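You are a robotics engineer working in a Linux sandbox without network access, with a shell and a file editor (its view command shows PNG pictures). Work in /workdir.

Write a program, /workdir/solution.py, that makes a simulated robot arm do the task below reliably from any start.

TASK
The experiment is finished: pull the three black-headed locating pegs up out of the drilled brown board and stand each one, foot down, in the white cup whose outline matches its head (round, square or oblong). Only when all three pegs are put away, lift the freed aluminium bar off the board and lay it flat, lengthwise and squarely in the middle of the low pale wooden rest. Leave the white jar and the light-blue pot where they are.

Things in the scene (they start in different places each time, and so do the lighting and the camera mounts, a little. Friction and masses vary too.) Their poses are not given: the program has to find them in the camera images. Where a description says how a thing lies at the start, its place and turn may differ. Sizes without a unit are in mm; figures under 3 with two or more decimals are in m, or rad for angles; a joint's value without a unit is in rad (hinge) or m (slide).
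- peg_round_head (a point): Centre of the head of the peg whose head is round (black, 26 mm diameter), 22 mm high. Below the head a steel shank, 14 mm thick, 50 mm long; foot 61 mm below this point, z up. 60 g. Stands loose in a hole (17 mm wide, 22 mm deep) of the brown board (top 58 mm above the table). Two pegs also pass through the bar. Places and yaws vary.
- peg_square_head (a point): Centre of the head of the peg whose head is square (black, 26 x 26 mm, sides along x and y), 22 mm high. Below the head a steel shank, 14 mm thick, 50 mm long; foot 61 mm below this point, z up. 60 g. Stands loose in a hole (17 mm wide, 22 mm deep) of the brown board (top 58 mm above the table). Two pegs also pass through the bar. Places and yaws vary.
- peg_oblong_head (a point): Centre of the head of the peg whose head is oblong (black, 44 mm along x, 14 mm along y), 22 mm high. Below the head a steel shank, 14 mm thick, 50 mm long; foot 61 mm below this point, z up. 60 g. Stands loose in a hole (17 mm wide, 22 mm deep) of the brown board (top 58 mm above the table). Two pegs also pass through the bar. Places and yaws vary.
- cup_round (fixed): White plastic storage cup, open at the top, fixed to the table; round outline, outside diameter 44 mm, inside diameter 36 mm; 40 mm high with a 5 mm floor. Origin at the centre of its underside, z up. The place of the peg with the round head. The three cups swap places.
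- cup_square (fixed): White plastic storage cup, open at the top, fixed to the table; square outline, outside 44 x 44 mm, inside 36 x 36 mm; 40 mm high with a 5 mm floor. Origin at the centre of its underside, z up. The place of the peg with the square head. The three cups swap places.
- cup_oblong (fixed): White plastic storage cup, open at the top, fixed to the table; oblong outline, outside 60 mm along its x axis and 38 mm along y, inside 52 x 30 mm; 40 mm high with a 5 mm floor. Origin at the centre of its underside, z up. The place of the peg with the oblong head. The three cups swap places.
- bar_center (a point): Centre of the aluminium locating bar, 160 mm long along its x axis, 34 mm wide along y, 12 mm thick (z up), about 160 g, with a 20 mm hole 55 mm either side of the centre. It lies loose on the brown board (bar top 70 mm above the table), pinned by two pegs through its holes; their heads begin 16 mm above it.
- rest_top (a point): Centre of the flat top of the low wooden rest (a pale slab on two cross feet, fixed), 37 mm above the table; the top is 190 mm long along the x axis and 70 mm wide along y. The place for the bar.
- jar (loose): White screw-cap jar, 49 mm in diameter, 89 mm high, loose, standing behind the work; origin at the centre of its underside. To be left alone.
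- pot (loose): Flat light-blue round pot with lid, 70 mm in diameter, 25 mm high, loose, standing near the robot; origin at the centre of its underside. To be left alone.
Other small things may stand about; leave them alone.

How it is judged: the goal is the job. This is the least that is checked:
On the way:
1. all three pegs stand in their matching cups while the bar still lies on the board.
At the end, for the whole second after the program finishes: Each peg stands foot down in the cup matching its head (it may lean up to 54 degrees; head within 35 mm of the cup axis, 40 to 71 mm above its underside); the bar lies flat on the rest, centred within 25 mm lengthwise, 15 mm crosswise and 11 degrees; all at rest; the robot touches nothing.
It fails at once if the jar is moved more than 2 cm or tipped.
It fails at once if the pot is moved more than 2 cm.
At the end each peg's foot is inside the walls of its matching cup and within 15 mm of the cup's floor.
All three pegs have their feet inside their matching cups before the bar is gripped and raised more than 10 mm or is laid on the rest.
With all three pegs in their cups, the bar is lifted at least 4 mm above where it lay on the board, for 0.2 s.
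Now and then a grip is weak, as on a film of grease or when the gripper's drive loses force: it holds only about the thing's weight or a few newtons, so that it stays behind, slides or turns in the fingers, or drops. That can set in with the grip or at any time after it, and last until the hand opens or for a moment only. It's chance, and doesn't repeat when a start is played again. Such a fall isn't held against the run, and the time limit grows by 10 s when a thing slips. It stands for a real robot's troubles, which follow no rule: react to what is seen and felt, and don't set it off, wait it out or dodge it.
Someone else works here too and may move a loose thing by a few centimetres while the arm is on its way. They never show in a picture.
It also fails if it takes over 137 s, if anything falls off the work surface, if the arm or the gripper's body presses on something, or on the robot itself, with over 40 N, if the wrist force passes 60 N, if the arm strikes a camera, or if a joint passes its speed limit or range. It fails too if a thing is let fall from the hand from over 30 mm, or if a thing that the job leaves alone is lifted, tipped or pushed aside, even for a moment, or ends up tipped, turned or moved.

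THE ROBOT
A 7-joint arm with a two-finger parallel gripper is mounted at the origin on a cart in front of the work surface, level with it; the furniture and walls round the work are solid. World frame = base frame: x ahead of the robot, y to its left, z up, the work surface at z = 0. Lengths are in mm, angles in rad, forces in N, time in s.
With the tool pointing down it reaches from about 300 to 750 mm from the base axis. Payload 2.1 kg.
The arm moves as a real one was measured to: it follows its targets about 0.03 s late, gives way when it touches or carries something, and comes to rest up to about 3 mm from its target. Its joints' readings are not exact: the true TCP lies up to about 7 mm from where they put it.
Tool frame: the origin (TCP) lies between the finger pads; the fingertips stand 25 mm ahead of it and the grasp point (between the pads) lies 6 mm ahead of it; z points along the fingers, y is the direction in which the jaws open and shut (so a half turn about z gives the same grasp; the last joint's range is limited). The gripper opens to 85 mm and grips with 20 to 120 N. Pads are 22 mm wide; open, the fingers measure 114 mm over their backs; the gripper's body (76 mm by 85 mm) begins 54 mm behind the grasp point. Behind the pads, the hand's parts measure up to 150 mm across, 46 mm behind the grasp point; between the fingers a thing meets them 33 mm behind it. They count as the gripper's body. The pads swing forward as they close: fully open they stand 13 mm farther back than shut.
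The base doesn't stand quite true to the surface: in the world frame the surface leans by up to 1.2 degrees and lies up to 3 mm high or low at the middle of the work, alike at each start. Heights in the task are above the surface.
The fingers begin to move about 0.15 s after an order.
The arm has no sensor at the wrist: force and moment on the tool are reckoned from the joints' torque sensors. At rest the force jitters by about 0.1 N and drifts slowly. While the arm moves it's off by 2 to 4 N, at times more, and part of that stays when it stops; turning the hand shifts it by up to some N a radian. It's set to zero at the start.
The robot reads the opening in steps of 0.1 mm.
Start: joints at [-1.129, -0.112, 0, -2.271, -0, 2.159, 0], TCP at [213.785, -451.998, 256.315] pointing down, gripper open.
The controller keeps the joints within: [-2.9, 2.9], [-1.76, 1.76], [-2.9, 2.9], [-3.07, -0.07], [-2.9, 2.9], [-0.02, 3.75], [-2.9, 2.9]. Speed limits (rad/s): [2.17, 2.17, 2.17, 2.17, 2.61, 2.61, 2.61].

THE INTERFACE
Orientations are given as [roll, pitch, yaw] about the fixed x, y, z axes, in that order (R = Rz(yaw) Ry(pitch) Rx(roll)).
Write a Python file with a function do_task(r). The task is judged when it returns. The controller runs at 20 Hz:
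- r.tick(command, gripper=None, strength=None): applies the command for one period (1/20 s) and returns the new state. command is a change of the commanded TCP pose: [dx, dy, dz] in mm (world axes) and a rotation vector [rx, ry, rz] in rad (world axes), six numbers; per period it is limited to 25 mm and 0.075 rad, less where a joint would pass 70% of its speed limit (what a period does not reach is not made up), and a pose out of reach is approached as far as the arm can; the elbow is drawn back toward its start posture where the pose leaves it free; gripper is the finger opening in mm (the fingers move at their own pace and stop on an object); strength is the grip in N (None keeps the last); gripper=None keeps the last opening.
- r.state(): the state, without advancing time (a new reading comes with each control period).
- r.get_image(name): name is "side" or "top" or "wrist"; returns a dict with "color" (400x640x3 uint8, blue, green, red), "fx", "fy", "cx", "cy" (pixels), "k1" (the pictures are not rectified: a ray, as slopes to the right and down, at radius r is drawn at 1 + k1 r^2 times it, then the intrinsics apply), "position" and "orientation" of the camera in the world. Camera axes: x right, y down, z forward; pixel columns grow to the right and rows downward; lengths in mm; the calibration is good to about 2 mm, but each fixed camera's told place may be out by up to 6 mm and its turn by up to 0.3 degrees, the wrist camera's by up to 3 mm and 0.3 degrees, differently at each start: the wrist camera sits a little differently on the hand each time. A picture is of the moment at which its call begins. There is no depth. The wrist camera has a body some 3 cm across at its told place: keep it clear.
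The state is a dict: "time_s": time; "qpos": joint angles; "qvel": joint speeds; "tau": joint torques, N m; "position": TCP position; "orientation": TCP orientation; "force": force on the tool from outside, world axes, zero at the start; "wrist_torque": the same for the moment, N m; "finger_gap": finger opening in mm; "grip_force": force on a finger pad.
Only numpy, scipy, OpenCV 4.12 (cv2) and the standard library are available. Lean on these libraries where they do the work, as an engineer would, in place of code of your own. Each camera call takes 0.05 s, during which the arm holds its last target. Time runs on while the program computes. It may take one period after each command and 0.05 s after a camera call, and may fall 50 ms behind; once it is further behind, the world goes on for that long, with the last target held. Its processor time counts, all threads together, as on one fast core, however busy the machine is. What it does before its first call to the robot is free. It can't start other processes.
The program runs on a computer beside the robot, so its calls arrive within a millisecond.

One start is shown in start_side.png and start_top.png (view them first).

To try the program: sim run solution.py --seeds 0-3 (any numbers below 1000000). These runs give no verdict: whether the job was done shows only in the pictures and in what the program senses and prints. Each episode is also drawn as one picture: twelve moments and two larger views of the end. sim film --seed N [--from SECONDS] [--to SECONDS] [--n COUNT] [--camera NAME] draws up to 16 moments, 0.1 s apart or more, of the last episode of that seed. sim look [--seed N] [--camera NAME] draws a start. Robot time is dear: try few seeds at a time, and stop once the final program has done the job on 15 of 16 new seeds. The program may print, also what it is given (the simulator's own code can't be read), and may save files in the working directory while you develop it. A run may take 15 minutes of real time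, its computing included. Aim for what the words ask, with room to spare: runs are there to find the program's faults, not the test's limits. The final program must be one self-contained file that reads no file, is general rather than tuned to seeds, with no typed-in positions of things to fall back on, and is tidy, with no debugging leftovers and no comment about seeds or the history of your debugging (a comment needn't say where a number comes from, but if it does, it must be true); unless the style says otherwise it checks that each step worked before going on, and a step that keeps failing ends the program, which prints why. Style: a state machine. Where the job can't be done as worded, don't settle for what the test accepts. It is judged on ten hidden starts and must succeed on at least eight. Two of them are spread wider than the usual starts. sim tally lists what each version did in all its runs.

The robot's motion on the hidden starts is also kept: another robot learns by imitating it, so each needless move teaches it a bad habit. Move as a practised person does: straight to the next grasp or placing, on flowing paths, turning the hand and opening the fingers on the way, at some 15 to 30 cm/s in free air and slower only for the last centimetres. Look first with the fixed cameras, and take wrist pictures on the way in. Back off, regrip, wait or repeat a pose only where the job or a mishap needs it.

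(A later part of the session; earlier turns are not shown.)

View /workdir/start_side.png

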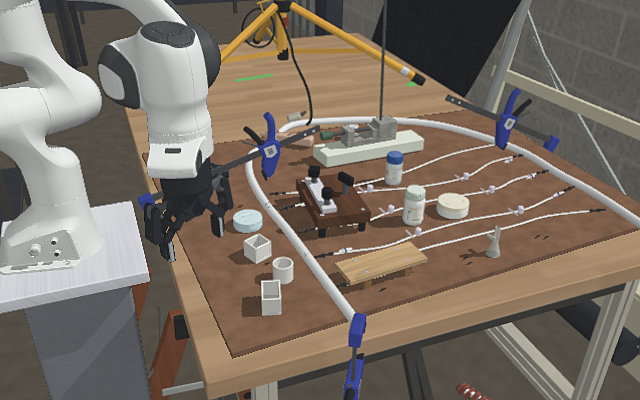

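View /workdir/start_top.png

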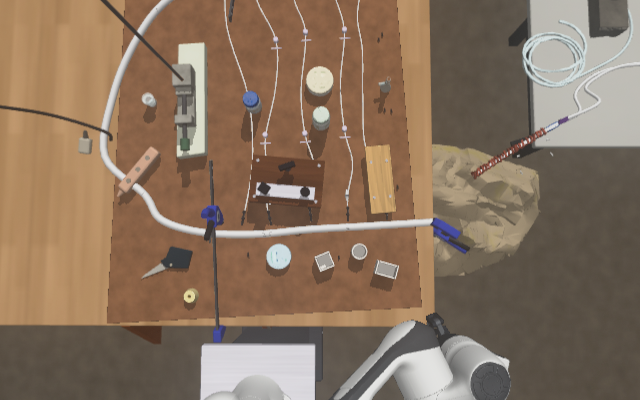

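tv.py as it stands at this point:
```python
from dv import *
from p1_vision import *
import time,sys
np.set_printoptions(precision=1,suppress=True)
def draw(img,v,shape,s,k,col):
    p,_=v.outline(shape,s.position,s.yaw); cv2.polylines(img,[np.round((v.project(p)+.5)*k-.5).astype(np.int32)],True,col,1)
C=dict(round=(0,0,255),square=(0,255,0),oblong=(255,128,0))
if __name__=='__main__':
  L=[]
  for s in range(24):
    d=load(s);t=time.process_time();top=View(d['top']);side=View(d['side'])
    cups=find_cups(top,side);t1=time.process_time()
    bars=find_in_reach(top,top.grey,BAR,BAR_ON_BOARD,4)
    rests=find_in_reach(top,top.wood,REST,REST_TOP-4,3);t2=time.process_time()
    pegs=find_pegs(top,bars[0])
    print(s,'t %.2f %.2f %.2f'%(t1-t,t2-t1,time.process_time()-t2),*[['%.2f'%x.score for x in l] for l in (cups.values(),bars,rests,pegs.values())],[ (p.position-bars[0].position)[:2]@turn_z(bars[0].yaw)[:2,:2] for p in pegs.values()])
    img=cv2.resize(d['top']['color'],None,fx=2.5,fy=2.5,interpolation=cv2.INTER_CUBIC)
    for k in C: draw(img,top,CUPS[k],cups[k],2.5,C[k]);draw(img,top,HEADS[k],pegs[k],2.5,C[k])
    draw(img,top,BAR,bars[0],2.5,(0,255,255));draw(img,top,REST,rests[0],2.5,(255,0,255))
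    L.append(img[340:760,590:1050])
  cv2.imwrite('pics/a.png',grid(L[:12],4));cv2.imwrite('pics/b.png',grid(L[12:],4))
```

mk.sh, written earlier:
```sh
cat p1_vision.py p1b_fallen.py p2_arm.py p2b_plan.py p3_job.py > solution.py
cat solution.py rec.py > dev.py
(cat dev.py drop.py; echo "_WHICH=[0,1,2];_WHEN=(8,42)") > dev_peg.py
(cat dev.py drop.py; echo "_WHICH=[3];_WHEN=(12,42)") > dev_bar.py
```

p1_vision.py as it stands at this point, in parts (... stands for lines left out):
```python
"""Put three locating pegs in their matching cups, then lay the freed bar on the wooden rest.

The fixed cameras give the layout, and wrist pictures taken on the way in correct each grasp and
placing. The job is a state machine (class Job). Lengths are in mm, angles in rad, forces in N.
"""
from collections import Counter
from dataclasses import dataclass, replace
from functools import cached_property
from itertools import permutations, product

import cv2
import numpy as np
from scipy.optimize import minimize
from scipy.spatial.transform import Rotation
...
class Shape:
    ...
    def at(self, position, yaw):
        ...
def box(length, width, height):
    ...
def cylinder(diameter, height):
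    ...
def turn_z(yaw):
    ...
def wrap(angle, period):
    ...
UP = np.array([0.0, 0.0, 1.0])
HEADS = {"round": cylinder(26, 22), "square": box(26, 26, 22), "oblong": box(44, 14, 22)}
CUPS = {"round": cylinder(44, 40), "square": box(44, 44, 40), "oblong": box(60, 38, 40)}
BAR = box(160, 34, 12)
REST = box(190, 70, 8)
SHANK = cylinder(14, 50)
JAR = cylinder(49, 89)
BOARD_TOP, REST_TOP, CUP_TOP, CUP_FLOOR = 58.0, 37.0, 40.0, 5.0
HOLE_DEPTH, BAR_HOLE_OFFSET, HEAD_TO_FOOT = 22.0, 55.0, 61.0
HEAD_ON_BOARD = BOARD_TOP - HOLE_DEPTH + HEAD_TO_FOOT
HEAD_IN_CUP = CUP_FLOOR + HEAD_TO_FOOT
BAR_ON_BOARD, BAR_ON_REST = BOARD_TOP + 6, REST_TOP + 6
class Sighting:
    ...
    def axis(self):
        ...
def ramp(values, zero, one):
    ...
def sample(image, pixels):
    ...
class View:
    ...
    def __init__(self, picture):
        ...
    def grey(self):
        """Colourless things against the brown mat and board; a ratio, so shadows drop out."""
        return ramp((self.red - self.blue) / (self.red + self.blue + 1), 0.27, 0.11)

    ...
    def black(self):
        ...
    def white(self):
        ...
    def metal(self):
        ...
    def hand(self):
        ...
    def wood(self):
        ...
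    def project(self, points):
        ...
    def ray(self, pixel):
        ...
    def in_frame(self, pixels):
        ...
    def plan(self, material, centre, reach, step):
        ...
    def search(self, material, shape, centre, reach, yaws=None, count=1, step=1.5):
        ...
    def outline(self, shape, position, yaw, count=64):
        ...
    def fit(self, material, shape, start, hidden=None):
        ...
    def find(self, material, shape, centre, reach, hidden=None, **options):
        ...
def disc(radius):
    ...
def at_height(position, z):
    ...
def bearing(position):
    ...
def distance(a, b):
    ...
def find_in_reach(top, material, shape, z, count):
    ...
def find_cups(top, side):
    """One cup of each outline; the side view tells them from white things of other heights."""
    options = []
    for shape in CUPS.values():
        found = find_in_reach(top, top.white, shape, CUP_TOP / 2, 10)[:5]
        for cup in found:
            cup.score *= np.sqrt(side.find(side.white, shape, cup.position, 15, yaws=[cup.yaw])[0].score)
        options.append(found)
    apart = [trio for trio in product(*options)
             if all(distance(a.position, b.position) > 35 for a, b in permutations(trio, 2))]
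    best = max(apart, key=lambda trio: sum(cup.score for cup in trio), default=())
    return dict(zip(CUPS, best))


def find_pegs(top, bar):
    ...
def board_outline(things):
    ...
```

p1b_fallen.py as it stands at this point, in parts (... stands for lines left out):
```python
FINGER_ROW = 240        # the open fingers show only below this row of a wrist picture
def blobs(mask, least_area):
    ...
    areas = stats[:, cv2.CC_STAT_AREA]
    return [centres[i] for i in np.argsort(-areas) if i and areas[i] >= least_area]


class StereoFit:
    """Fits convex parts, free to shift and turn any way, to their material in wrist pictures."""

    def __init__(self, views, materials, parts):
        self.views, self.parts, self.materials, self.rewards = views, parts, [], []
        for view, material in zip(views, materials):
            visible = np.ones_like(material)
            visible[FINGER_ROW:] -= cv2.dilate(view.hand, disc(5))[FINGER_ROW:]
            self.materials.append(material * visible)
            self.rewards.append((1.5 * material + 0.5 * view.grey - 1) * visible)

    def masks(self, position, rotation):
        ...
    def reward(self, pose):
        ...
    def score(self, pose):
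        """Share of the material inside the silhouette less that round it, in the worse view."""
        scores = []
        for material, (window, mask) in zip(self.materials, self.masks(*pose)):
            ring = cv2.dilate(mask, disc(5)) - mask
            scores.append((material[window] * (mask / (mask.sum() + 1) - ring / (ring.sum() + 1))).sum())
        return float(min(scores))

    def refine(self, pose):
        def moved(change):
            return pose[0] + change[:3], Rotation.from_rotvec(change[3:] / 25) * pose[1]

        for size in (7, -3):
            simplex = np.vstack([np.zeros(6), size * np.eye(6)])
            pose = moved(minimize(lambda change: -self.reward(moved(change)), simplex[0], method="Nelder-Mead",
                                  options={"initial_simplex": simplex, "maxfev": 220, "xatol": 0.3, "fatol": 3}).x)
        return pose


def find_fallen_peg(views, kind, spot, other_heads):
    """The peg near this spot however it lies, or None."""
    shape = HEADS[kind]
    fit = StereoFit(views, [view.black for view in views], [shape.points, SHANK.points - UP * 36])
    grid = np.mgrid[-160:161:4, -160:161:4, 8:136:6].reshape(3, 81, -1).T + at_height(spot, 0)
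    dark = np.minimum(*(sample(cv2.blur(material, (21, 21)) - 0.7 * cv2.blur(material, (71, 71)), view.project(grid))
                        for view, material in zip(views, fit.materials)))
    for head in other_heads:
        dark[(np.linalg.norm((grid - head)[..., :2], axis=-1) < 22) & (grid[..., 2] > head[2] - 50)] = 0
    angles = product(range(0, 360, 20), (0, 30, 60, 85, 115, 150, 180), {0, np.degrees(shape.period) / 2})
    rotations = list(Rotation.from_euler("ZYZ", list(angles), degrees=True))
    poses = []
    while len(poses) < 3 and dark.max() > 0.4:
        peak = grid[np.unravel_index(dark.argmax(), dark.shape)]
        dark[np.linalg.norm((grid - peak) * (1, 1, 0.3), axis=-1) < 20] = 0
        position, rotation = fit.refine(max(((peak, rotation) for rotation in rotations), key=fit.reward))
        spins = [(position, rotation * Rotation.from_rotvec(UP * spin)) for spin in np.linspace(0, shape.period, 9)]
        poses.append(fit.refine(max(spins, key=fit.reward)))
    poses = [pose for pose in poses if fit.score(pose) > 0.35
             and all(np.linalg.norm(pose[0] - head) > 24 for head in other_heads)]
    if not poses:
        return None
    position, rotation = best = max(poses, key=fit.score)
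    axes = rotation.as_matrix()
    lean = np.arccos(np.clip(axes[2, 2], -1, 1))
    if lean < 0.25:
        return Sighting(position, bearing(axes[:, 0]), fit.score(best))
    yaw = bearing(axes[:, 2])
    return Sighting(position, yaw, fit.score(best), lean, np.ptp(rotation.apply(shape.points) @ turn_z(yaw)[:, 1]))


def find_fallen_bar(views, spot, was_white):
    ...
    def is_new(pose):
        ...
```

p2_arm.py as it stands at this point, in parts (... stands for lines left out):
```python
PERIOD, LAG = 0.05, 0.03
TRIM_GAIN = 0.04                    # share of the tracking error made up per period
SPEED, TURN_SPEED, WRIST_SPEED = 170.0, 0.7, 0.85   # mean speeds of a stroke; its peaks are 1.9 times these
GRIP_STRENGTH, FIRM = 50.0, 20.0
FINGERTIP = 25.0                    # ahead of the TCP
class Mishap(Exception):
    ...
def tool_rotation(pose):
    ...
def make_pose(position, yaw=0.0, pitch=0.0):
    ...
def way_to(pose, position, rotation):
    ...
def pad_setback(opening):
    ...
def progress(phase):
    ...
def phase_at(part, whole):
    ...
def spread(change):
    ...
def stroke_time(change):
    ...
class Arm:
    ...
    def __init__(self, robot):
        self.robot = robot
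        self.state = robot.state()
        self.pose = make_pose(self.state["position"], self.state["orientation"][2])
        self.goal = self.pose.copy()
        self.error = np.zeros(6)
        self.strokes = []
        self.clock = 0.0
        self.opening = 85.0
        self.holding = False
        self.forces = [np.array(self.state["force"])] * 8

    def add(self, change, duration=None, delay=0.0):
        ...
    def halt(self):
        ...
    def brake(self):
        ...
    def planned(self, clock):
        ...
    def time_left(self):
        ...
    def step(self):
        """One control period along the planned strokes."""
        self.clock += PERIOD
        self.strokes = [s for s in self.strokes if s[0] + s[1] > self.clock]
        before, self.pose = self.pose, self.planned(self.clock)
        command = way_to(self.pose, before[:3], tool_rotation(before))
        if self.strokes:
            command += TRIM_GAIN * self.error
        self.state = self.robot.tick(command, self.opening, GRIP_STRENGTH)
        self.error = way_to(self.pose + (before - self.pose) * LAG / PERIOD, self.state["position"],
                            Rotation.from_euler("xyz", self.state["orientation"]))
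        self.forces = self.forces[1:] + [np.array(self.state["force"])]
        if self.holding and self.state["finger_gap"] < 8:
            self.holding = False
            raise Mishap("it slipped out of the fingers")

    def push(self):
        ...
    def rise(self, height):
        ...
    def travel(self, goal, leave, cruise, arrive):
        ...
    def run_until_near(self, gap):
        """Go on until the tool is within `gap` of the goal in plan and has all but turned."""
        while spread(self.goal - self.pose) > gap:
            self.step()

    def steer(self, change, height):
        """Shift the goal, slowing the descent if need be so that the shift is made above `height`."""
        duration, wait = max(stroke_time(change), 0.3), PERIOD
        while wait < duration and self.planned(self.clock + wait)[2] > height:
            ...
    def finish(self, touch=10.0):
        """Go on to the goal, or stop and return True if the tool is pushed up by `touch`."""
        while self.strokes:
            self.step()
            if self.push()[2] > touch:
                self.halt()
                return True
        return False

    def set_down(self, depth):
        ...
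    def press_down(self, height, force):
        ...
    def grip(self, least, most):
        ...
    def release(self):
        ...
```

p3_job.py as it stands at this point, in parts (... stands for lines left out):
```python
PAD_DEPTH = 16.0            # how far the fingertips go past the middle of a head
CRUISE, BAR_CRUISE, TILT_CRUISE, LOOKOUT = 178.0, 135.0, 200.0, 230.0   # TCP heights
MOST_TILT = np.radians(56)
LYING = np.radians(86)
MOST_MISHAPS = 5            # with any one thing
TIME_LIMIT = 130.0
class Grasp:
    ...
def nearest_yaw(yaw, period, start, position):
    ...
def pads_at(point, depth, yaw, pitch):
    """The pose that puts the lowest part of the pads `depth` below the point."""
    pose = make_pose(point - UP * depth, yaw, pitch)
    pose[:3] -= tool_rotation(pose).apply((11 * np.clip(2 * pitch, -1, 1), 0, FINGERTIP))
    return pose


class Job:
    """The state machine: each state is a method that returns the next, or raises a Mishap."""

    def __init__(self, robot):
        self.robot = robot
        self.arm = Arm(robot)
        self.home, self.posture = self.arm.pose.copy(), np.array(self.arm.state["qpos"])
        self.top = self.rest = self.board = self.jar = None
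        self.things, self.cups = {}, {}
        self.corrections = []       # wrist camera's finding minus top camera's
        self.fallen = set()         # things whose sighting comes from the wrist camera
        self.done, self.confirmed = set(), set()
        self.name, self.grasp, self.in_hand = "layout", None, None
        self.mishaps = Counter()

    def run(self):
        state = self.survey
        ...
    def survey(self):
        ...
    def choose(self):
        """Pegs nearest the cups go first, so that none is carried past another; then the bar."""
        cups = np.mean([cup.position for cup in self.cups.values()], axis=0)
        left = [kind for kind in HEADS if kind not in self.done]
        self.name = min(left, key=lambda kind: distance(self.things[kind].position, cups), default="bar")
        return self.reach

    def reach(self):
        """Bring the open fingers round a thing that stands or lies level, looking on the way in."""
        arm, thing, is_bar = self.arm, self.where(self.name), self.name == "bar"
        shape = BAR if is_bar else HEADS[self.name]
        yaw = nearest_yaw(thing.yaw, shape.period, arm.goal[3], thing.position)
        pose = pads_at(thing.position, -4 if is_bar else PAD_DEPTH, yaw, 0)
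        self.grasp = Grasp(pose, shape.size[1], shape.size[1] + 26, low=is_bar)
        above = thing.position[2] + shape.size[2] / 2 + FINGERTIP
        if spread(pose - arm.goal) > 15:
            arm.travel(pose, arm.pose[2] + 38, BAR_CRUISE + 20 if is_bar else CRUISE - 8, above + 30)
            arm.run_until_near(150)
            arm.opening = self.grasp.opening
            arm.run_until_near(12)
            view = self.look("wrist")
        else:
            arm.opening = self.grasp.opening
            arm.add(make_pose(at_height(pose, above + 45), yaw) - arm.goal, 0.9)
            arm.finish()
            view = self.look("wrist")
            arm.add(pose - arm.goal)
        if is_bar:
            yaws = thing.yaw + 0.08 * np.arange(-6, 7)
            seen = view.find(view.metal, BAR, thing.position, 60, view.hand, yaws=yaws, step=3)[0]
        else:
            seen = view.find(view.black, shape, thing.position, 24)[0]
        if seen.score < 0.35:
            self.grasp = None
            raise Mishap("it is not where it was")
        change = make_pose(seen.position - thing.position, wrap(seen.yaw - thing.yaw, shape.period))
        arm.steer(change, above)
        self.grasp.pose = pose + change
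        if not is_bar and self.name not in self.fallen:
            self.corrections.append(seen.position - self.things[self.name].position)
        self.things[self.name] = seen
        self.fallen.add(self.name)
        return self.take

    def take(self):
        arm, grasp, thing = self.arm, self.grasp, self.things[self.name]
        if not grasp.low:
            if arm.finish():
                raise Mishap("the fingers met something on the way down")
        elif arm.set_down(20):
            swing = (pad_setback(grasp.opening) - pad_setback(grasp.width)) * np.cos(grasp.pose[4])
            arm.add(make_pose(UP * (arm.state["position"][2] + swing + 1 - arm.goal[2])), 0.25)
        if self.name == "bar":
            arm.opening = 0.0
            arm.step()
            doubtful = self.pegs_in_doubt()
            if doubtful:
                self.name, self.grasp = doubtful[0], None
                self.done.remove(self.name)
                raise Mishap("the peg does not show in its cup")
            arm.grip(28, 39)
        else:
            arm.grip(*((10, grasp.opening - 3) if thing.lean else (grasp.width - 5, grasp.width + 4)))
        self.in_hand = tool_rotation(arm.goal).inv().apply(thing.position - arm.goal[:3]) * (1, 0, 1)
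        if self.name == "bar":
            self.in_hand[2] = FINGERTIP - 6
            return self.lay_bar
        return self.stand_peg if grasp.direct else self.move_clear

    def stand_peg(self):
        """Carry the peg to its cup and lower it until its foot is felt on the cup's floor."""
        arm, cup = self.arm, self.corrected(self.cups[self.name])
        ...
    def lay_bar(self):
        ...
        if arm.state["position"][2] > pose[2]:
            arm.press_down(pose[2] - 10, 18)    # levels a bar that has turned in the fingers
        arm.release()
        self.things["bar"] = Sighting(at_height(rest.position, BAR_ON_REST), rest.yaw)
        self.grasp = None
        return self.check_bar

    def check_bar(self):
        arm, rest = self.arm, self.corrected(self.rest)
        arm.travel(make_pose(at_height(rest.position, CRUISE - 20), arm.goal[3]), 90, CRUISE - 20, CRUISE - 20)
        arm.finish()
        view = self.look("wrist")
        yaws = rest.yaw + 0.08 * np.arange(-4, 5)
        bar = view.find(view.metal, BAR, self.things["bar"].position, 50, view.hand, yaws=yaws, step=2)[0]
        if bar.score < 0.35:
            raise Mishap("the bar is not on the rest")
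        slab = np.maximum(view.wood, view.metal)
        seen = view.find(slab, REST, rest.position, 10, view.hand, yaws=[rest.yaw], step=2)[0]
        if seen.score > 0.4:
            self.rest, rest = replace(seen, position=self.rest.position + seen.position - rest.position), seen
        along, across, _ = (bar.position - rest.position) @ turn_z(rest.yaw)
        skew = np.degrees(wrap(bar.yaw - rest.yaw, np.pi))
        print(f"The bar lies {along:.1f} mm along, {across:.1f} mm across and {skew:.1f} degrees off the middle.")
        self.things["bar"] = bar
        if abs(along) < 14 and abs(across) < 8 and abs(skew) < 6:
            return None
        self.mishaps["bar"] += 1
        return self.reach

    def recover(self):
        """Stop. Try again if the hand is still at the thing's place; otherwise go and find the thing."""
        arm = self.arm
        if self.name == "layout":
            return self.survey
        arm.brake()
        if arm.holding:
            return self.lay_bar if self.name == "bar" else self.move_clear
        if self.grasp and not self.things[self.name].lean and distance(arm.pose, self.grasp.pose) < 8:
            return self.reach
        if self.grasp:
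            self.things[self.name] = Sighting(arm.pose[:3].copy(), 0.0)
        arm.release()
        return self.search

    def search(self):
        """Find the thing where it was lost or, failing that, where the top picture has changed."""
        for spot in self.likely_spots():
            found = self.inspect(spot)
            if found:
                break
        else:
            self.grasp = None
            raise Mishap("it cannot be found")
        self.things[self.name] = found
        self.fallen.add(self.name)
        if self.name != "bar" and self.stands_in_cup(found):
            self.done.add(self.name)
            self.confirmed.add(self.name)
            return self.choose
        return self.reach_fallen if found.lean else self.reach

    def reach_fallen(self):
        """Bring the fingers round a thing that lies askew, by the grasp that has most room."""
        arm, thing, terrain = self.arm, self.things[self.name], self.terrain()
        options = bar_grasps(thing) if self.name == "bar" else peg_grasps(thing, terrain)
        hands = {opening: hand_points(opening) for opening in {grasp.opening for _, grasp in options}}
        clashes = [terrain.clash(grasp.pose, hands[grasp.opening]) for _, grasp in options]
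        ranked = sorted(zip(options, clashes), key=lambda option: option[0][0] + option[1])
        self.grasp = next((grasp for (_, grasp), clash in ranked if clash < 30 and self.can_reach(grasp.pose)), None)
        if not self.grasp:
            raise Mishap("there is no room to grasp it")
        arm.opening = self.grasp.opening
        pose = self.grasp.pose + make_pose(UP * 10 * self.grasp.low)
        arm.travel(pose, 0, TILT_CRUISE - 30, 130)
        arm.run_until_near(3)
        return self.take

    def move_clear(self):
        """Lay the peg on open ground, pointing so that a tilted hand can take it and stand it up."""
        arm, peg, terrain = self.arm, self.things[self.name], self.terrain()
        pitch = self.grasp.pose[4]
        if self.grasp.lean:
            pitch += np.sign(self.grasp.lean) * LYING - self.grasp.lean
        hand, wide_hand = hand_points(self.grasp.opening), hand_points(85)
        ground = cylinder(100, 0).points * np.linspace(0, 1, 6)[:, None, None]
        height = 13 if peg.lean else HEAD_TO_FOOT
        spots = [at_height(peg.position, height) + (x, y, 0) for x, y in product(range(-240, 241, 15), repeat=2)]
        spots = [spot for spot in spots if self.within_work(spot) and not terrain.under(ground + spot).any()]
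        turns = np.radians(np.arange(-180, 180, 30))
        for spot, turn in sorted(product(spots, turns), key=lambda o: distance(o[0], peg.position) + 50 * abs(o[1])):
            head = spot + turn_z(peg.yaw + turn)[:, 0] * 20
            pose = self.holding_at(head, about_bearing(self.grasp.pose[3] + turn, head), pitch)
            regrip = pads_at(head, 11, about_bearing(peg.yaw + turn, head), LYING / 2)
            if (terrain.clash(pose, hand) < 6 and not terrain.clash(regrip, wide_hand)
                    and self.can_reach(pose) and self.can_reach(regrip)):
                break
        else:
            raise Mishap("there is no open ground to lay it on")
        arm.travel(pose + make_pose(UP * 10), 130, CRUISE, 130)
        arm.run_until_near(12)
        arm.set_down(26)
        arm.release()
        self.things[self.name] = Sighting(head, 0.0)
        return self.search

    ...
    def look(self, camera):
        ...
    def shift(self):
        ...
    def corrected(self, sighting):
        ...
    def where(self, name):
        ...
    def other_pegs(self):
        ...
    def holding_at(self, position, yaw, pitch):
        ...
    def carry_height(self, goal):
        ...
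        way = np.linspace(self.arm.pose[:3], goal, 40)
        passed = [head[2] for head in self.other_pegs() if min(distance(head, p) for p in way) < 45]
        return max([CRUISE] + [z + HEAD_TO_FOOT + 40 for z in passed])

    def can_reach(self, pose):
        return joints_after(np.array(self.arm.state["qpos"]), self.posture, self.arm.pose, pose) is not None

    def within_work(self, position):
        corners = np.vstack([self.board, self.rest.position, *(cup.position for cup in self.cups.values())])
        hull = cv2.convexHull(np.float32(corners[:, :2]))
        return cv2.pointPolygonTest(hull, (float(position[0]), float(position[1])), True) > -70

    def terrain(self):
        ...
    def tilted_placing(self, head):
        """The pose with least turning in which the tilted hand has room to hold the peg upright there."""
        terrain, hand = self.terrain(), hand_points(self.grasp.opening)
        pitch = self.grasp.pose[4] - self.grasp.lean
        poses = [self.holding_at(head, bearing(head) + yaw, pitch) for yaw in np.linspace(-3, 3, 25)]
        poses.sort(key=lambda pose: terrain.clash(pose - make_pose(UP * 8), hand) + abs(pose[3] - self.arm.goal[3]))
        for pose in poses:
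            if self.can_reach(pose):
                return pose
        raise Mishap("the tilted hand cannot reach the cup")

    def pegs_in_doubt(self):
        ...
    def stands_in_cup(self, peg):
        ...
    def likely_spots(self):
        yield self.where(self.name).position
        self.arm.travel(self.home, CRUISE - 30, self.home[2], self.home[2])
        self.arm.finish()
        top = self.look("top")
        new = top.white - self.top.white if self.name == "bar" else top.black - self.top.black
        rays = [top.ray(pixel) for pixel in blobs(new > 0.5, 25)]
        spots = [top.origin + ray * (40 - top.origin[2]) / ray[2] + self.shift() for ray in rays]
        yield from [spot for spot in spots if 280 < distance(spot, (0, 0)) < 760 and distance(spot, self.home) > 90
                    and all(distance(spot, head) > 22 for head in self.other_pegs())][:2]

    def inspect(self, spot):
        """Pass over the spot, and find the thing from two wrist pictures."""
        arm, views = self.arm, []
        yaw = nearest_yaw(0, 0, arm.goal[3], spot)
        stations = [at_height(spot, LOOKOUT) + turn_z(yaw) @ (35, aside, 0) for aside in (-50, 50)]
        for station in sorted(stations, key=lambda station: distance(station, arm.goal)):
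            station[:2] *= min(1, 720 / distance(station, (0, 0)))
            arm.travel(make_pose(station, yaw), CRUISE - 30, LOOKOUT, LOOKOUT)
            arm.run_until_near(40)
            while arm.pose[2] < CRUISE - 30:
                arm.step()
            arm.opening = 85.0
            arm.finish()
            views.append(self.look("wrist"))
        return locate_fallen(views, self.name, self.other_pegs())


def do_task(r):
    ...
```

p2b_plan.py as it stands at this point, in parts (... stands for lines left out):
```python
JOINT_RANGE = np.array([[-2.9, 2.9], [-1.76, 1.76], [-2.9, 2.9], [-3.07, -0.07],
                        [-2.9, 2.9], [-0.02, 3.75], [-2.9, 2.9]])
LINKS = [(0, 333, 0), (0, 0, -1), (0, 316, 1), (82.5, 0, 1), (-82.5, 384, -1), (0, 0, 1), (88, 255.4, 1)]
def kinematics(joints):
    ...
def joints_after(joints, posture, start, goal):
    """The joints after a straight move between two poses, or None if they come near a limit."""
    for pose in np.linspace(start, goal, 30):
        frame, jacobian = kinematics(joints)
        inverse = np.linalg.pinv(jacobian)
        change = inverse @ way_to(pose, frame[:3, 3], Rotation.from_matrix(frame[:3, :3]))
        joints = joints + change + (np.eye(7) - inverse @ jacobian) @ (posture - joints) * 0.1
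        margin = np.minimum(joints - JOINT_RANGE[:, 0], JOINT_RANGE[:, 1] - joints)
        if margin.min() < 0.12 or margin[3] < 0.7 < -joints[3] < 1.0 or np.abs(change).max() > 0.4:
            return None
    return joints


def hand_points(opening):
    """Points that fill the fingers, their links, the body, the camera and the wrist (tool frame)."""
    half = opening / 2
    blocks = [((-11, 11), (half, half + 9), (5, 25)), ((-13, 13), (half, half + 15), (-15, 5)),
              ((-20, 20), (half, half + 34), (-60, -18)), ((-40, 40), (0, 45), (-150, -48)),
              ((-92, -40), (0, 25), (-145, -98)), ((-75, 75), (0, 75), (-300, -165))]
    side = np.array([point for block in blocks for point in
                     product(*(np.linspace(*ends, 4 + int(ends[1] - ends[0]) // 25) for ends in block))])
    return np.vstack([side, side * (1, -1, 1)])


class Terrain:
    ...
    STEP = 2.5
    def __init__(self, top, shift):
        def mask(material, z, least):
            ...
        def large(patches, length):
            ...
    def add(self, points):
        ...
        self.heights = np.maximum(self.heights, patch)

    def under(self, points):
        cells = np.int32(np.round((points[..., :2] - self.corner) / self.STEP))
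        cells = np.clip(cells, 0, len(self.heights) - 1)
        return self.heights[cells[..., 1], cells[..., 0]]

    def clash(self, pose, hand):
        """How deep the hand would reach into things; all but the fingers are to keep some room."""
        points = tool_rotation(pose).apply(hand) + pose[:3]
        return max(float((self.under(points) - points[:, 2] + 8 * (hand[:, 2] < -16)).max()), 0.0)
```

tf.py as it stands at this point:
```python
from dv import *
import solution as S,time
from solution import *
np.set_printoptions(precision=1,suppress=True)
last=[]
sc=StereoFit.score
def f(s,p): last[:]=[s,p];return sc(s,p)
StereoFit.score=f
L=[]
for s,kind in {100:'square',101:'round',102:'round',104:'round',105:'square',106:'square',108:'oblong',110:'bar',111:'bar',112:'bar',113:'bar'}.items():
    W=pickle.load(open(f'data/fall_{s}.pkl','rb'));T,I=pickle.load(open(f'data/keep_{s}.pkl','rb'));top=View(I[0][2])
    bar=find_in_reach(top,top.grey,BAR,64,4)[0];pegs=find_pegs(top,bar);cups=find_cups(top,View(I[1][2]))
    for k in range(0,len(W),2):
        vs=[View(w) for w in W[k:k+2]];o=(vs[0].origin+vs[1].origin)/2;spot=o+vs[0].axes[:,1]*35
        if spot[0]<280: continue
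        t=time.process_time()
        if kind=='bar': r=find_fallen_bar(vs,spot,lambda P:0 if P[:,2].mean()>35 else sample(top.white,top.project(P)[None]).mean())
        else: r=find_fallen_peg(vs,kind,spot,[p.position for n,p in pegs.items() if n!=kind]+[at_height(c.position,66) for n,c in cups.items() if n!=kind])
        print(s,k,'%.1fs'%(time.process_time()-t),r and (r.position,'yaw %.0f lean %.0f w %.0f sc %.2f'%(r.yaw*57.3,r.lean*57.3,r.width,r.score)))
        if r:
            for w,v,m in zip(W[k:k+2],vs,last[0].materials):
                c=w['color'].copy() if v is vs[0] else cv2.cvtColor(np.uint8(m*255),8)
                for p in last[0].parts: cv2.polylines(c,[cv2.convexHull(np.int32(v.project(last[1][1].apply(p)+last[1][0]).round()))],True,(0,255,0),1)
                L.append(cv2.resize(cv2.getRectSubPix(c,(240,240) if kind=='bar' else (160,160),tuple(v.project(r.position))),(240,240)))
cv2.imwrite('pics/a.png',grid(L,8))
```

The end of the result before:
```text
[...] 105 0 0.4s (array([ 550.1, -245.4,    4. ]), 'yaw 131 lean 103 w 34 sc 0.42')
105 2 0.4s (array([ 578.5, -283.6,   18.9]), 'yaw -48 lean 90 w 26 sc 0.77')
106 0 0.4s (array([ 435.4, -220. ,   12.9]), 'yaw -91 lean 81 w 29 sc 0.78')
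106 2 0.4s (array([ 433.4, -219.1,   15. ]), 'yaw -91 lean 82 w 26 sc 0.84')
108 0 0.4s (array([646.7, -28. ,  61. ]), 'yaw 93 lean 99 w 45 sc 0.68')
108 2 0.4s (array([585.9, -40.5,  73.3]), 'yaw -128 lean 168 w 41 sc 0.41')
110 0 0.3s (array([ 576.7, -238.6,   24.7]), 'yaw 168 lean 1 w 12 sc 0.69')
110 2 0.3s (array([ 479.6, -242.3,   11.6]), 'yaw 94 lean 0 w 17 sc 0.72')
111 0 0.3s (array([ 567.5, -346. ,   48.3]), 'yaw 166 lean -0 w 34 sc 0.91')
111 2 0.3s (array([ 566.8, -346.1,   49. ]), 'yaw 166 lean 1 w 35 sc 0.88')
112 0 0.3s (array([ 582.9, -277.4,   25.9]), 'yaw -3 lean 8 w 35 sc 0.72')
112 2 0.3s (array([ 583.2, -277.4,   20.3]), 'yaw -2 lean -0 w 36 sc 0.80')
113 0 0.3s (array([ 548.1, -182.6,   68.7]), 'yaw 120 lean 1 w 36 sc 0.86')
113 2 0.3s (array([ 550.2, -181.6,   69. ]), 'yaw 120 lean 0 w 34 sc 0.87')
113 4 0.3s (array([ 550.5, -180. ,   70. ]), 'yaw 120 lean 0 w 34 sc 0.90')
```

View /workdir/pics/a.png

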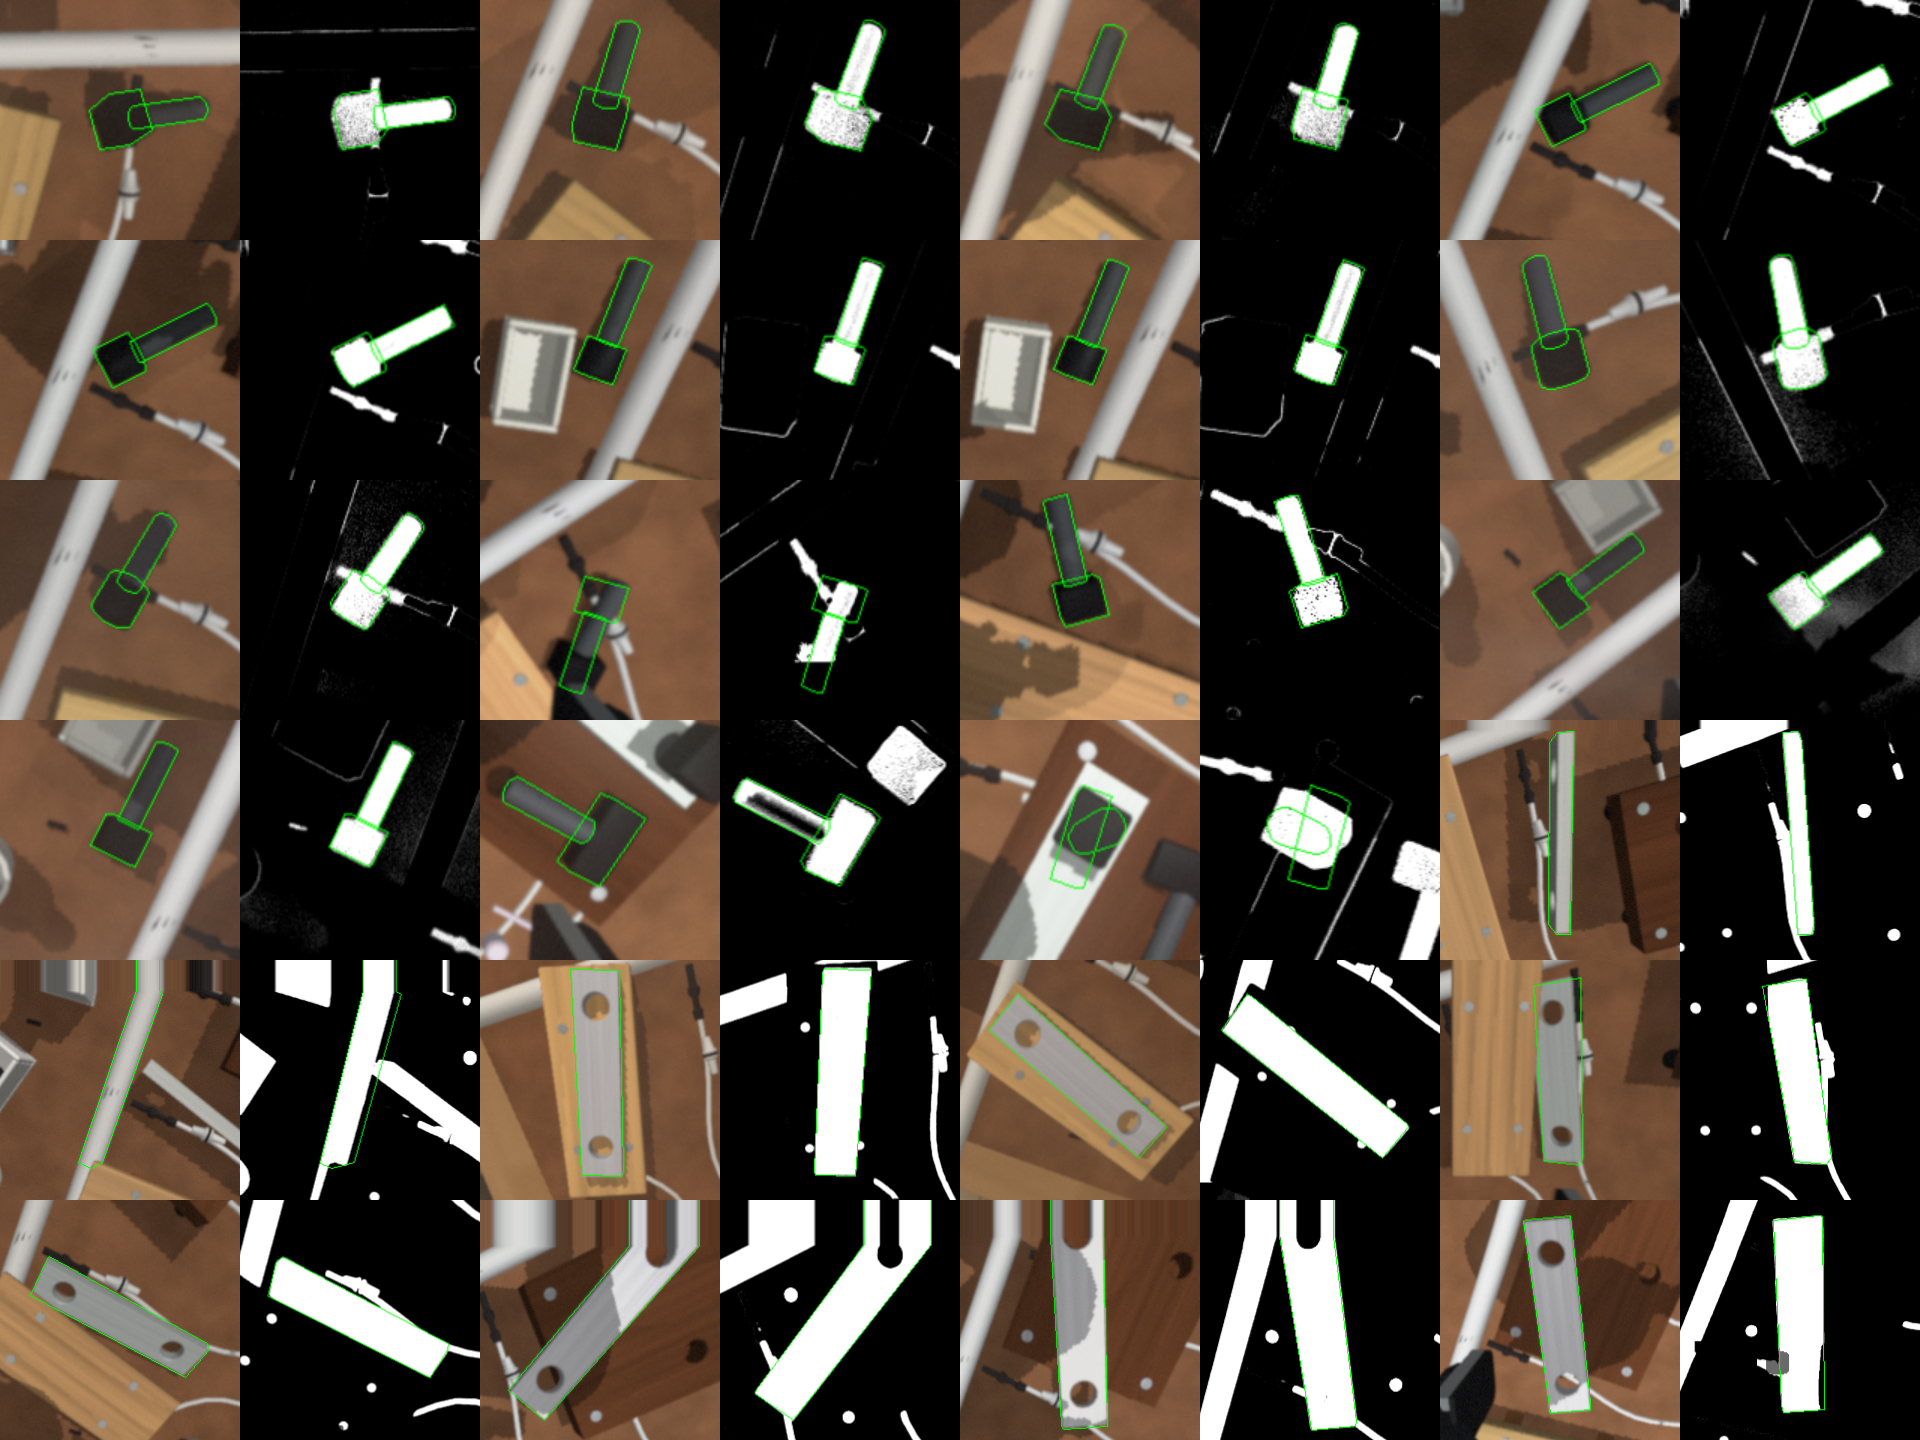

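```bash
cd /workdir; cat > ed.py <<'E'
def edit(f,*pairs):
    s=open(f).read()
    for a,b in zip(pairs[::2],pairs[1::2]):
        assert a in s,a
        s=s.replace(a,b)
    open(f,'w').write(s)
E
python3 - <<'E'
from ed import edit
edit('p1_vision.py',"return ramp((self.red - self.blue) / (self.red + self.blue + 1), 0.27, 0.11)",
"return ramp(cv2.medianBlur((self.red - self.blue - 4) / (self.red + self.blue + 1), 3), 0.23, 0.10)")
edit('p1b_fallen.py','''materials, parts):
        self.views, self.parts, self.materials, self.rewards = views, parts, [], []
''','''materials, parts, other_heads=()):
        self.views, self.parts = views, parts
        self.visible, self.materials, self.rewards = [], [], []
''','''            self.materials.append''','''            for head in other_heads:
                cv2.fillConvexPoly(visible, cv2.convexHull(np.int32(view.project(cylinder(40, 26).at(head, 0)))), 0)
            self.visible.append(visible)
            self.materials.append''',
'''        for material, (window, mask) in zip(self.materials, self.masks(*pose)):
            ring = cv2.dilate(mask, disc(5)) - mask
            scores.append((material[window] * (mask / (mask.sum() + 1) - ring / (ring.sum() + 1))).sum())
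''','''        for material, visible, (window, mask) in zip(self.materials, self.visible, self.masks(*pose)):
            ring = cv2.dilate(mask, disc(5)) - mask
            area = max((mask * visible[window]).sum(), 0.75 * mask.sum(), 1)
            scores.append((material[window] * (mask / area - ring / (ring.sum() + 1))).sum())
''',"for size in (7, -3):","for size in (8, -6, 4, -3):",'"maxfev": 220','"maxfev": 200',
"    fit = StereoFit(views, [view.black for view in views], [shape.points, SHANK.points - UP * 36])",
"    steel_or_black = [view.grey * ramp(view.green, 112, 84) for view in views]\n    fit = StereoFit(views, steel_or_black, [shape.points, SHANK.points - UP * 36], other_heads)",
'''    for head in other_heads:
        dark[(np.linalg.norm((grid - head)[..., :2], axis=-1) < 22) & (grid[..., 2] > head[2] - 50)] = 0
''','',
'''    dark = np.minimum(*(sample(cv2.blur(material, (21, 21)) - 0.7 * cv2.blur(material, (71, 71)), view.project(grid))
                        for view, material in zip(views, fit.materials)))
''','''    blacks = [view.black * visible for view, visible in zip(views, fit.visible)]
    dark = np.minimum(*(sample(cv2.blur(black, (21, 21)) - 0.7 * cv2.blur(black, (71, 71)), view.project(grid))
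                        for view, black in zip(views, blacks)))
''')
edit('p2_arm.py','''        self.holding = False
        self.forces''','''        self.holding = False
        self.last_held = self.pose      # the pose at which a thing was last felt between the pads
        self.forces''','''        if self.holding and self.state["finger_gap"] < 8:''','''        if self.state["grip_force"] > 0.1 and self.state["finger_gap"] > 10:
            self.last_held = self.pose
        if self.holding and self.state["finger_gap"] < 6:''',
'''> gap:
            self.step()
''','''> gap:
            self.step()
            if np.linalg.norm(self.push()) > 22 and np.linalg.norm(self.forces[-1]) > 22:
                self.halt()
                raise Mishap("the hand ran into something")
''')
edit('p3_job.py','''class Job:''','''def about_bearing(yaw, position):
    """The same yaw, counted from the middle of the last joint's range."""
    return bearing(position) + wrap(yaw - bearing(position), 2 * np.pi)


def grasps_at(point, terrain, yaw, pitch, width, lean):
    """(cost, grasp) round a point of a fallen thing: wide or narrow, the camera on either side."""
    floor = terrain.under(point)
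    room = point[2] - (floor if floor < point[2] + 2 and floor > 30 else 0)
    for (cost, spare), flip in product(((0, 24), (2, 12)), (1, -1)):
        pose = pads_at(point, min(room - 2, PAD_DEPTH), about_bearing(yaw + np.pi * (flip < 0), point), pitch * flip)
        yield cost + 3 * (pose[4] < -0.2), Grasp(pose, width, min(width + spare, 85), lean * flip, low=room < 24)


def peg_grasps(peg, terrain):
    """(cost, grasp): by the head with a tilted hand, or else by any part, just to move it clear."""
    options = []
    for along, pitch in product((0, 26, 38, 50), np.radians((-40, -20, 0, 15, 30, 36, 42, 48))):
        if abs(pitch - peg.lean + LYING) > MOST_TILT and (along or abs(peg.lean - pitch) > MOST_TILT):
            continue
        point = peg.position - along * peg.axis()
        for cost, grasp in grasps_at(point, terrain, peg.yaw, pitch, 14 if along else peg.width, peg.lean):
            grasp.direct = not along and abs(peg.lean - pitch) < MOST_TILT
            cost += 8 * abs(pitch - min(peg.lean, 0.75)) if grasp.direct else 25 + 8 * abs(pitch) + along / 20
            options.append((cost, grasp))
    if abs(peg.lean - LYING) < 0.3:
        endwise = grasps_at(peg.position - 25 * peg.axis(), terrain, peg.yaw + np.pi / 2, 0, 72, 0)
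        options += [(cost + 40, replace(grasp, direct=False)) for cost, grasp in endwise]
    return options


def bar_grasps(bar, terrain):
    """(cost, grasp) across the bar, best at its middle."""
    lengthwise = Rotation.from_euler("ZY", (bar.yaw, bar.lean)).apply((1, 0, 0))
    pitch = np.clip(bar.lean, -0.7, 0.7)
    return [(cost + abs(along) / 5, grasp) for along in range(-60, 61, 15) for cost, grasp in
            grasps_at(bar.position + along * lengthwise, terrain, bar.yaw, pitch, bar.width, bar.lean)]


class Job:''',
'''        options = bar_grasps(thing) if self.name == "bar" else peg_grasps(thing, terrain)
        hands = {opening: hand_points(opening) for opening in {grasp.opening for _, grasp in options}}
        clashes = [terrain.clash(grasp.pose, hands[grasp.opening]) for _, grasp in options]
        ranked = sorted(zip(options, clashes), key=lambda option: option[0][0] + option[1])
        self.grasp = next((grasp for (_, grasp), clash in ranked if clash < 30 and self.can_reach(grasp.pose)), None)
        if not self.grasp:
            raise Mishap("there is no room to grasp it")
''','''        options = []
        for cost, grasp in (bar_grasps if self.name == "bar" else peg_grasps)(thing, terrain):
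            tries = sum(spread(grasp.pose - pose) < 12 for pose in self.tried)
            turn = abs(grasp.pose[3] - arm.goal[3])
            options.append((cost + terrain.clash(grasp.pose, grasp.opening) + 30 * tries + turn / 2, grasp))
        options.sort(key=lambda option: option[0])
        self.grasp = next((grasp for cost, grasp in options if cost < 180 and self.can_reach(grasp.pose)), None)
        if not self.grasp:
            raise Mishap("there is no room to grasp it")
        self.tried.append(self.grasp.pose)
''',"        self.mishaps = Counter()\n","        self.mishaps = Counter()\n        self.tried = []             # poses from which fallen things have been grasped\n        self.retrying = False\n",
'''        hand, wide_hand = hand_points(self.grasp.opening), hand_points(85)
''','',"terrain.clash(pose, hand) < 6 and not terrain.clash(regrip, wide_hand)","terrain.clash(pose, self.grasp.opening) < 6 and not terrain.clash(regrip, 85)",
"terrain, hand = self.terrain(), hand_points(self.grasp.opening)","terrain, opening = self.terrain(), self.grasp.opening","make_pose(UP * 8), hand)","make_pose(UP * 8), opening)",
"self.fallen ","self.seen_close ","self.fallen.","self.seen_close.","self.fallen:","self.seen_close:","set()         # things","set()     # things",
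"self.reach_fallen if found.lean","self.reach_fallen if found.width",
"        if seen.score < 0.35:\n            self.grasp","        if seen.score < 0.3 or self.retrying and not is_bar and distance(seen.position, thing.position) > 9:\n            self.grasp",
'''            arm.grip(28, 39)
        else:
            arm.grip(*((10, grasp.opening - 3) if thing.lean else (grasp.width - 5, grasp.width + 4)))
''','''        arm.grip(*((8, grasp.opening - 3) if thing.width else (grasp.width - 5, grasp.width + 4)))
''',''' * (1, 0, 1)
        if self.name == "bar":
            self.in_hand[2] = FINGERTIP - 6
            return self.lay_bar
''','''
        if self.name == "bar":
            self.in_hand[2] = FINGERTIP - 6
            return self.lay_bar if arm.state["finger_gap"] > 22 else self.tip_bar
''',
'''        if self.grasp and not self.things[self.name].lean and distance(arm.pose, self.grasp.pose) < 8:
            return self.reach
        if self.grasp:
            self.things[self.name] = Sighting(arm.pose[:3].copy(), 0.0)
        arm.release()
''','''        lost_at = arm.last_held if arm.opening == 0 and self.in_hand is not None else arm.pose
        in_place = self.grasp and distance(lost_at, self.grasp.pose) < 8
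        self.retrying = in_place and not self.things[self.name].width and not self.retrying
        self.in_hand = None
        if self.retrying:
            return self.reach
        if self.grasp and not in_place:
            self.things[self.name] = Sighting(lost_at[:3].copy(), 0.0)
        if arm.opening == 0:
            arm.release()
''',
'''default="bar")
''','''default="bar")
        self.retrying, self.in_hand = False, None
''',
'''        slab = np.maximum(view.wood, view.metal)
        seen = view.find(slab, REST, rest.position, 10, view.hand, yaws=[rest.yaw], step=2)[0]
''','''        seen = view.fit(view.wood, REST, view.fit(view.wood, REST, rest, view.hand), view.hand)
''',
'''    def check_bar(''','''    def tip_bar(self):
        """Stand a bar that is held on edge on the board, and push it over with the inside of a finger."""
        arm, middle = self.arm, self.board.mean(0) + self.shift()
        yaw = nearest_yaw(bearing(self.board[2] - self.board[0]), np.pi, arm.goal[3], middle)
        aside = turn_z(yaw)[:, 1]
        pose = self.holding_at(middle + UP * 30 - 18 * aside, yaw, arm.goal[4] - self.grasp.lean)
        arm.travel(pose, BAR_CRUISE - 10, BAR_CRUISE + 10, pose[2] + 20)
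        arm.run_until_near(12)
        arm.set_down(34)
        arm.release()
        arm.opening = 85.0
        arm.rise(BOARD_TOP + 24 + FINGERTIP - pad_setback(85))
        arm.add(make_pose(52 * aside), 1.3, 0.2)
        arm.finish()
        self.things["bar"], self.grasp = Sighting(middle, yaw), None
        return self.search

    def check_bar(''',
'''            found = self.inspect(spot)
            if found:
                break
''','''            found = self.inspect(spot)
            if found and (found.score < 0.55 or distance(found.position, spot) > 85):
                found = self.inspect(found.position)
            if found:
                break
''',
'''        return locate_fallen(views, self.name, self.other_pegs())
''','''        if self.name == "bar":
            return find_fallen_bar(views, spot, self.was_white)
        return find_fallen_peg(views, self.name, spot, self.other_pegs())

    def was_white(self, points):
        """The share of these points at which something low and white lay at the start."""
        white = cv2.dilate(cv2.morphologyEx(self.top.white, cv2.MORPH_OPEN, disc(2)), disc(3))
        return np.mean(sample(white, self.top.project(points - self.shift())[None]) * (points[:, 2] < 35))
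''',"distance(spot, self.home) > 90","self.within_work(spot, 130)","def within_work(self, position):","def within_work(self, position, margin):","> -70","> -margin","self.within_work(spot) and","self.within_work(spot, 70) and",
"        self.things[self.name] = Sighting(head, 0.0)\n","        self.things[self.name], self.grasp = Sighting(head, 0.0), None\n")
edit('p2b_plan.py','''    def clash(self, pose, hand):
        """How deep the hand would reach into things; all but the fingers are to keep some room."""
        points = tool_rotation(pose).apply(hand) + pose[:3]
        return max(float((self.under(points) - points[:, 2] + 8 * (hand[:, 2] < -16)).max()), 0.0)
''','''    def clash(self, pose, opening):
        """How far the hand would reach into things; all but the fingers are to keep some room."""
        hand = hand_points(opening)
        points = tool_rotation(pose).apply(hand) + pose[:3]
        heights = self.under(points)
        depths = (heights - points[:, 2] + 8 * (hand[:, 2] < -16)) * (heights > 0)
        return float(np.linalg.norm(np.maximum(depths, 0)))
''',"def hand_points","@cache\ndef hand_points","margin[3] < 0.7 < -joints[3] < 1.0","joints[3] > -0.8")
edit('p1_vision.py',"import cached_property","import cache, cached_property")
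edit('tf.py',"sample(top.white,","sample(cv2.dilate(cv2.morphologyEx(top.white, cv2.MORPH_OPEN, disc(2)), disc(4)),","+[at_height(c.position,66) for n,c in cups.items() if n!=kind]","+[at_height(c.position,66) for n,c in cups.items() if n!=kind and s!=102]")
E
sh mk.sh;  OPENBLAS_NUM_THREADS=1 python3 tf.py; python3 tv.py | cut -c1-130
```

```text
100 0 0.5s (array([ 525.1, -262.8,   23.8]), 'yaw -83 lean 66 w 34 sc 0.80')
100 2 0.6s (array([ 521.6, -264.2,   31.4]), 'yaw -84 lean 62 w 34 sc 0.84')
100 4 0.6s (array([ 521.6, -263.8,   33.1]), 'yaw -85 lean 59 w 33 sc 0.81')
101 0 0.6s (array([ 510. , -233.1,   -0.5]), 'yaw -126 lean 95 w 26 sc 0.87')
101 2 0.6s (array([ 507.2, -233.6,    8.5]), 'yaw -129 lean 85 w 26 sc 0.84')
102 0 0.6s (array([ 449.5, -283.2,    8.5]), 'yaw -84 lean 87 w 26 sc 0.88')
102 2 0.6s (array([ 449.2, -284.5,   10.6]), 'yaw -85 lean 84 w 26 sc 0.88')
104 0 0.5s (array([ 516. , -261.7,   35.5]), 'yaw -100 lean 60 w 26 sc 0.80')
104 4 0.5s (array([ 517.6, -263. ,   33.7]), 'yaw -99 lean 59 w 26 sc 0.82')
105 0 0.6s (array([ 578.4, -283.1,   18.1]), 'yaw -51 lean 91 w 30 sc 0.71')
105 2 0.5s (array([ 578.2, -283.8,   17.7]), 'yaw -49 lean 91 w 27 sc 0.80')
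106 0 0.6s (array([ 435.2, -219.6,   13.8]), 'yaw -91 lean 81 w 28 sc 0.82')
106 2 0.5s (array([ 433.2, -219.2,   15.6]), 'yaw -92 lean 83 w 26 sc 0.87')
108 0 0.6s (array([646. , -29. ,  67.2]), 'yaw 95 lean 82 w 45 sc 0.80')
108 2 0.7s (array([644.4, -32.5,  62.3]), 'yaw 94 lean 95 w 44 sc 0.87')
110 0 0.5s (array([ 576.8, -238.6,   25. ]), 'yaw 168 lean 0 w 12 sc 0.69')
110 2 0.5s (array([ 576.2, -238.7,   34.8]), 'yaw 168 lean 7 w 15 sc 0.66')
111 0 0.5s (array([ 567.4, -345.9,   48.1]), 'yaw 166 lean -0 w 34 sc 0.91')
111 2 0.5s (array([ 566.7, -346.1,   48.2]), 'yaw 166 lean 0 w 35 sc 0.88')
112 0 0.5s (array([ 582.9, -276.8,   25.7]), 'yaw 177 lean -7 w 36 sc 0.67')
112 2 0.5s (array([ 583.2, -277.4,   20.3]), 'yaw -2 lean -0 w 36 sc 0.79')
113 0 0.6s (array([ 547.8, -182.3,   68.8]), 'yaw 120 lean 0 w 36 sc 0.87')
113 2 0.4s (array([ 550. , -181.1,   70.9]), 'yaw 120 lean 0 w 36 sc 0.88')
113 4 0.5s (array([ 550.6, -180. ,   69.8]), 'yaw 120 lean 0 w 34 sc 0.93')
0 t 0.13 0.07 0.04 ['0.86', '0.85', '0.88'] ['0.82', '0.41'] ['0.91', '0.35'] ['0.84', '0.76', '0.82'] [array([-55.2,  -0.1]), arr
1 t 0.12 0.07 0.04 ['0.86', '0.82', '0.80'] ['0.87', '0.40'] ['0.90', '0.38'] ['0.77', '0.84', '0.81'] [array([-55.4,   0.7]), arr
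2 t 0.11 0.07 0.04 ['0.85', '0.83', '0.83'] ['0.86', '0.35'] ['0.93', '0.34'] ['0.78', '0.81', '0.85'] [array([-55.8,   0.2]), arr
3 t 0.11 0.07 0.04 ['0.85', '0.83', '0.80'] ['0.85', '0.46'] ['0.91', '0.38'] ['0.75', '0.78', '0.85'] [array([-55.1,   0.2]), arr
4 t 0.11 0.07 0.04 ['0.80', '0.80', '0.82'] ['0.85', '0.46'] ['0.92', '0.35'] ['0.80', '0.73', '0.84'] [array([-54.9,  -0.8]), arr
5 t 0.11 0.07 0.04 ['0.86', '0.84', '0.83'] ['0.80', '0.47'] ['0.91', '0.46'] ['0.75', '0.80', '0.87'] [array([-54.6,   0.1]), arr
6 t 0.11 0.07 0.05 ['0.87', '0.83', '0.83'] ['0.85', '0.30'] ['0.92', '0.28'] ['0.79', '0.78', '0.86'] [array([-55.2,   0.2]), arr
7 t 0.11 0.06 0.04 ['0.80', '0.86', '0.80'] ['0.84', '0.42'] ['0.92', '0.32'] ['0.84', '0.83', '0.78'] [array([-55.3,   0.5]), arr
8 t 0.11 0.07 0.04 ['0.82', '0.85', '0.79'] ['0.82', '0.47'] ['0.91', '0.49'] ['0.82', '0.75', '0.80'] [array([-55. ,  -0.2]), arr
9 t 0.11 0.07 0.04 ['0.88', '0.81', '0.76'] ['0.83', '0.47', '0.43'] ['0.91', '0.33'] ['0.74', '0.86', '0.79'] [array([-55.8,   0.
10 t 0.11 0.07 0.04 ['0.76', '0.72', '0.78'] ['0.89', '0.43'] ['0.91', '0.35'] ['0.82', '0.79', '0.75'] [array([-54.6,  -0.3]), ar
11 t 0.11 0.07 0.04 ['0.80', '0.72', '0.74'] ['0.83', '0.45'] ['0.90', '0.33'] ['0.79', '0.82', '0.81'] [array([-55.3,  -0.5]), ar
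12 t 0.11 0.06 0.04 ['0.86', '0.77', '0.84'] ['0.86', '0.24'] ['0.90'] ['0.79', '0.73', '0.85'] [array([-55.1,  -0.1]), array([53.
13 t 0.11 0.06 0.04 ['0.87', '0.87', '0.79'] ['0.81', '0.43'] ['0.88', '0.40'] ['0.79', '0.78', '0.80'] [array([-55.2,  -0.1]), ar
14 t 0.11 0.06 0.04 ['0.83', '0.83', '0.87'] ['0.88', '0.45'] ['0.93', '0.32'] ['0.85', '0.83', '0.73'] [array([-54.9,  -0.9]), ar
15 t 0.11 0.06 0.04 ['0.87', '0.88', '0.82'] ['0.83', '0.48'] ['0.89', '0.33'] ['0.70', '0.82', '0.84'] [array([-55.8,   0.1]), ar
16 t 0.10 0.06 0.04 ['0.74', '0.86', '0.80'] ['0.86', '0.33'] ['0.87', '0.35'] ['0.78', '0.84', '0.82'] [array([-55.3,   0.2]), ar
17 t 0.11 0.07 0.04 ['0.88', '0.79', '0.86'] ['0.88', '0.44'] ['0.92', '0.47', '0.43'] ['0.83', '0.78', '0.81'] [array([-55.3,   0
18 t 0.11 0.07 0.04 ['0.84', '0.81', '0.83'] ['0.86', '0.38'] ['0.90', '0.39'] ['0.77', '0.82', '0.81'] [array([-56.2,  -0.4]), ar
19 t 0.11 0.06 0.04 ['0.85', '0.85', '0.80'] ['0.85', '0.28'] ['0.93', '0.40'] ['0.79', '0.79', '0.82'] [array([-54.5,   0.1]), ar
20 t 0.11 0.06 0.04 ['0.84', '0.86', '0.80'] ['0.82', '0.43'] ['0.88', '0.37'] ['0.75', '0.80', '0.87'] [array([-55.6,   0.4]), ar
21 t 0.11 0.07 0.04 ['0.88', '0.87', '0.82'] ['0.88', '0.42'] ['0.91', '0.34'] ['0.81', '0.75', '0.77'] [array([-55.1,   0.5]), ar
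22 t 0.11 0.06 0.04 ['0.86', '0.77', '0.80'] ['0.88', '0.43'] ['0.90', '0.35'] ['0.80', '0.82', '0.73'] [array([-55.4,   0.1]), ar
23 t 0.11 0.06 0.04 ['0.86', '0.82', '0.85'] ['0.87', '0.28'] ['0.88', '0.35'] ['0.82', '0.82', '0.77'] [array([-55.4,  -0.3]), ar
```

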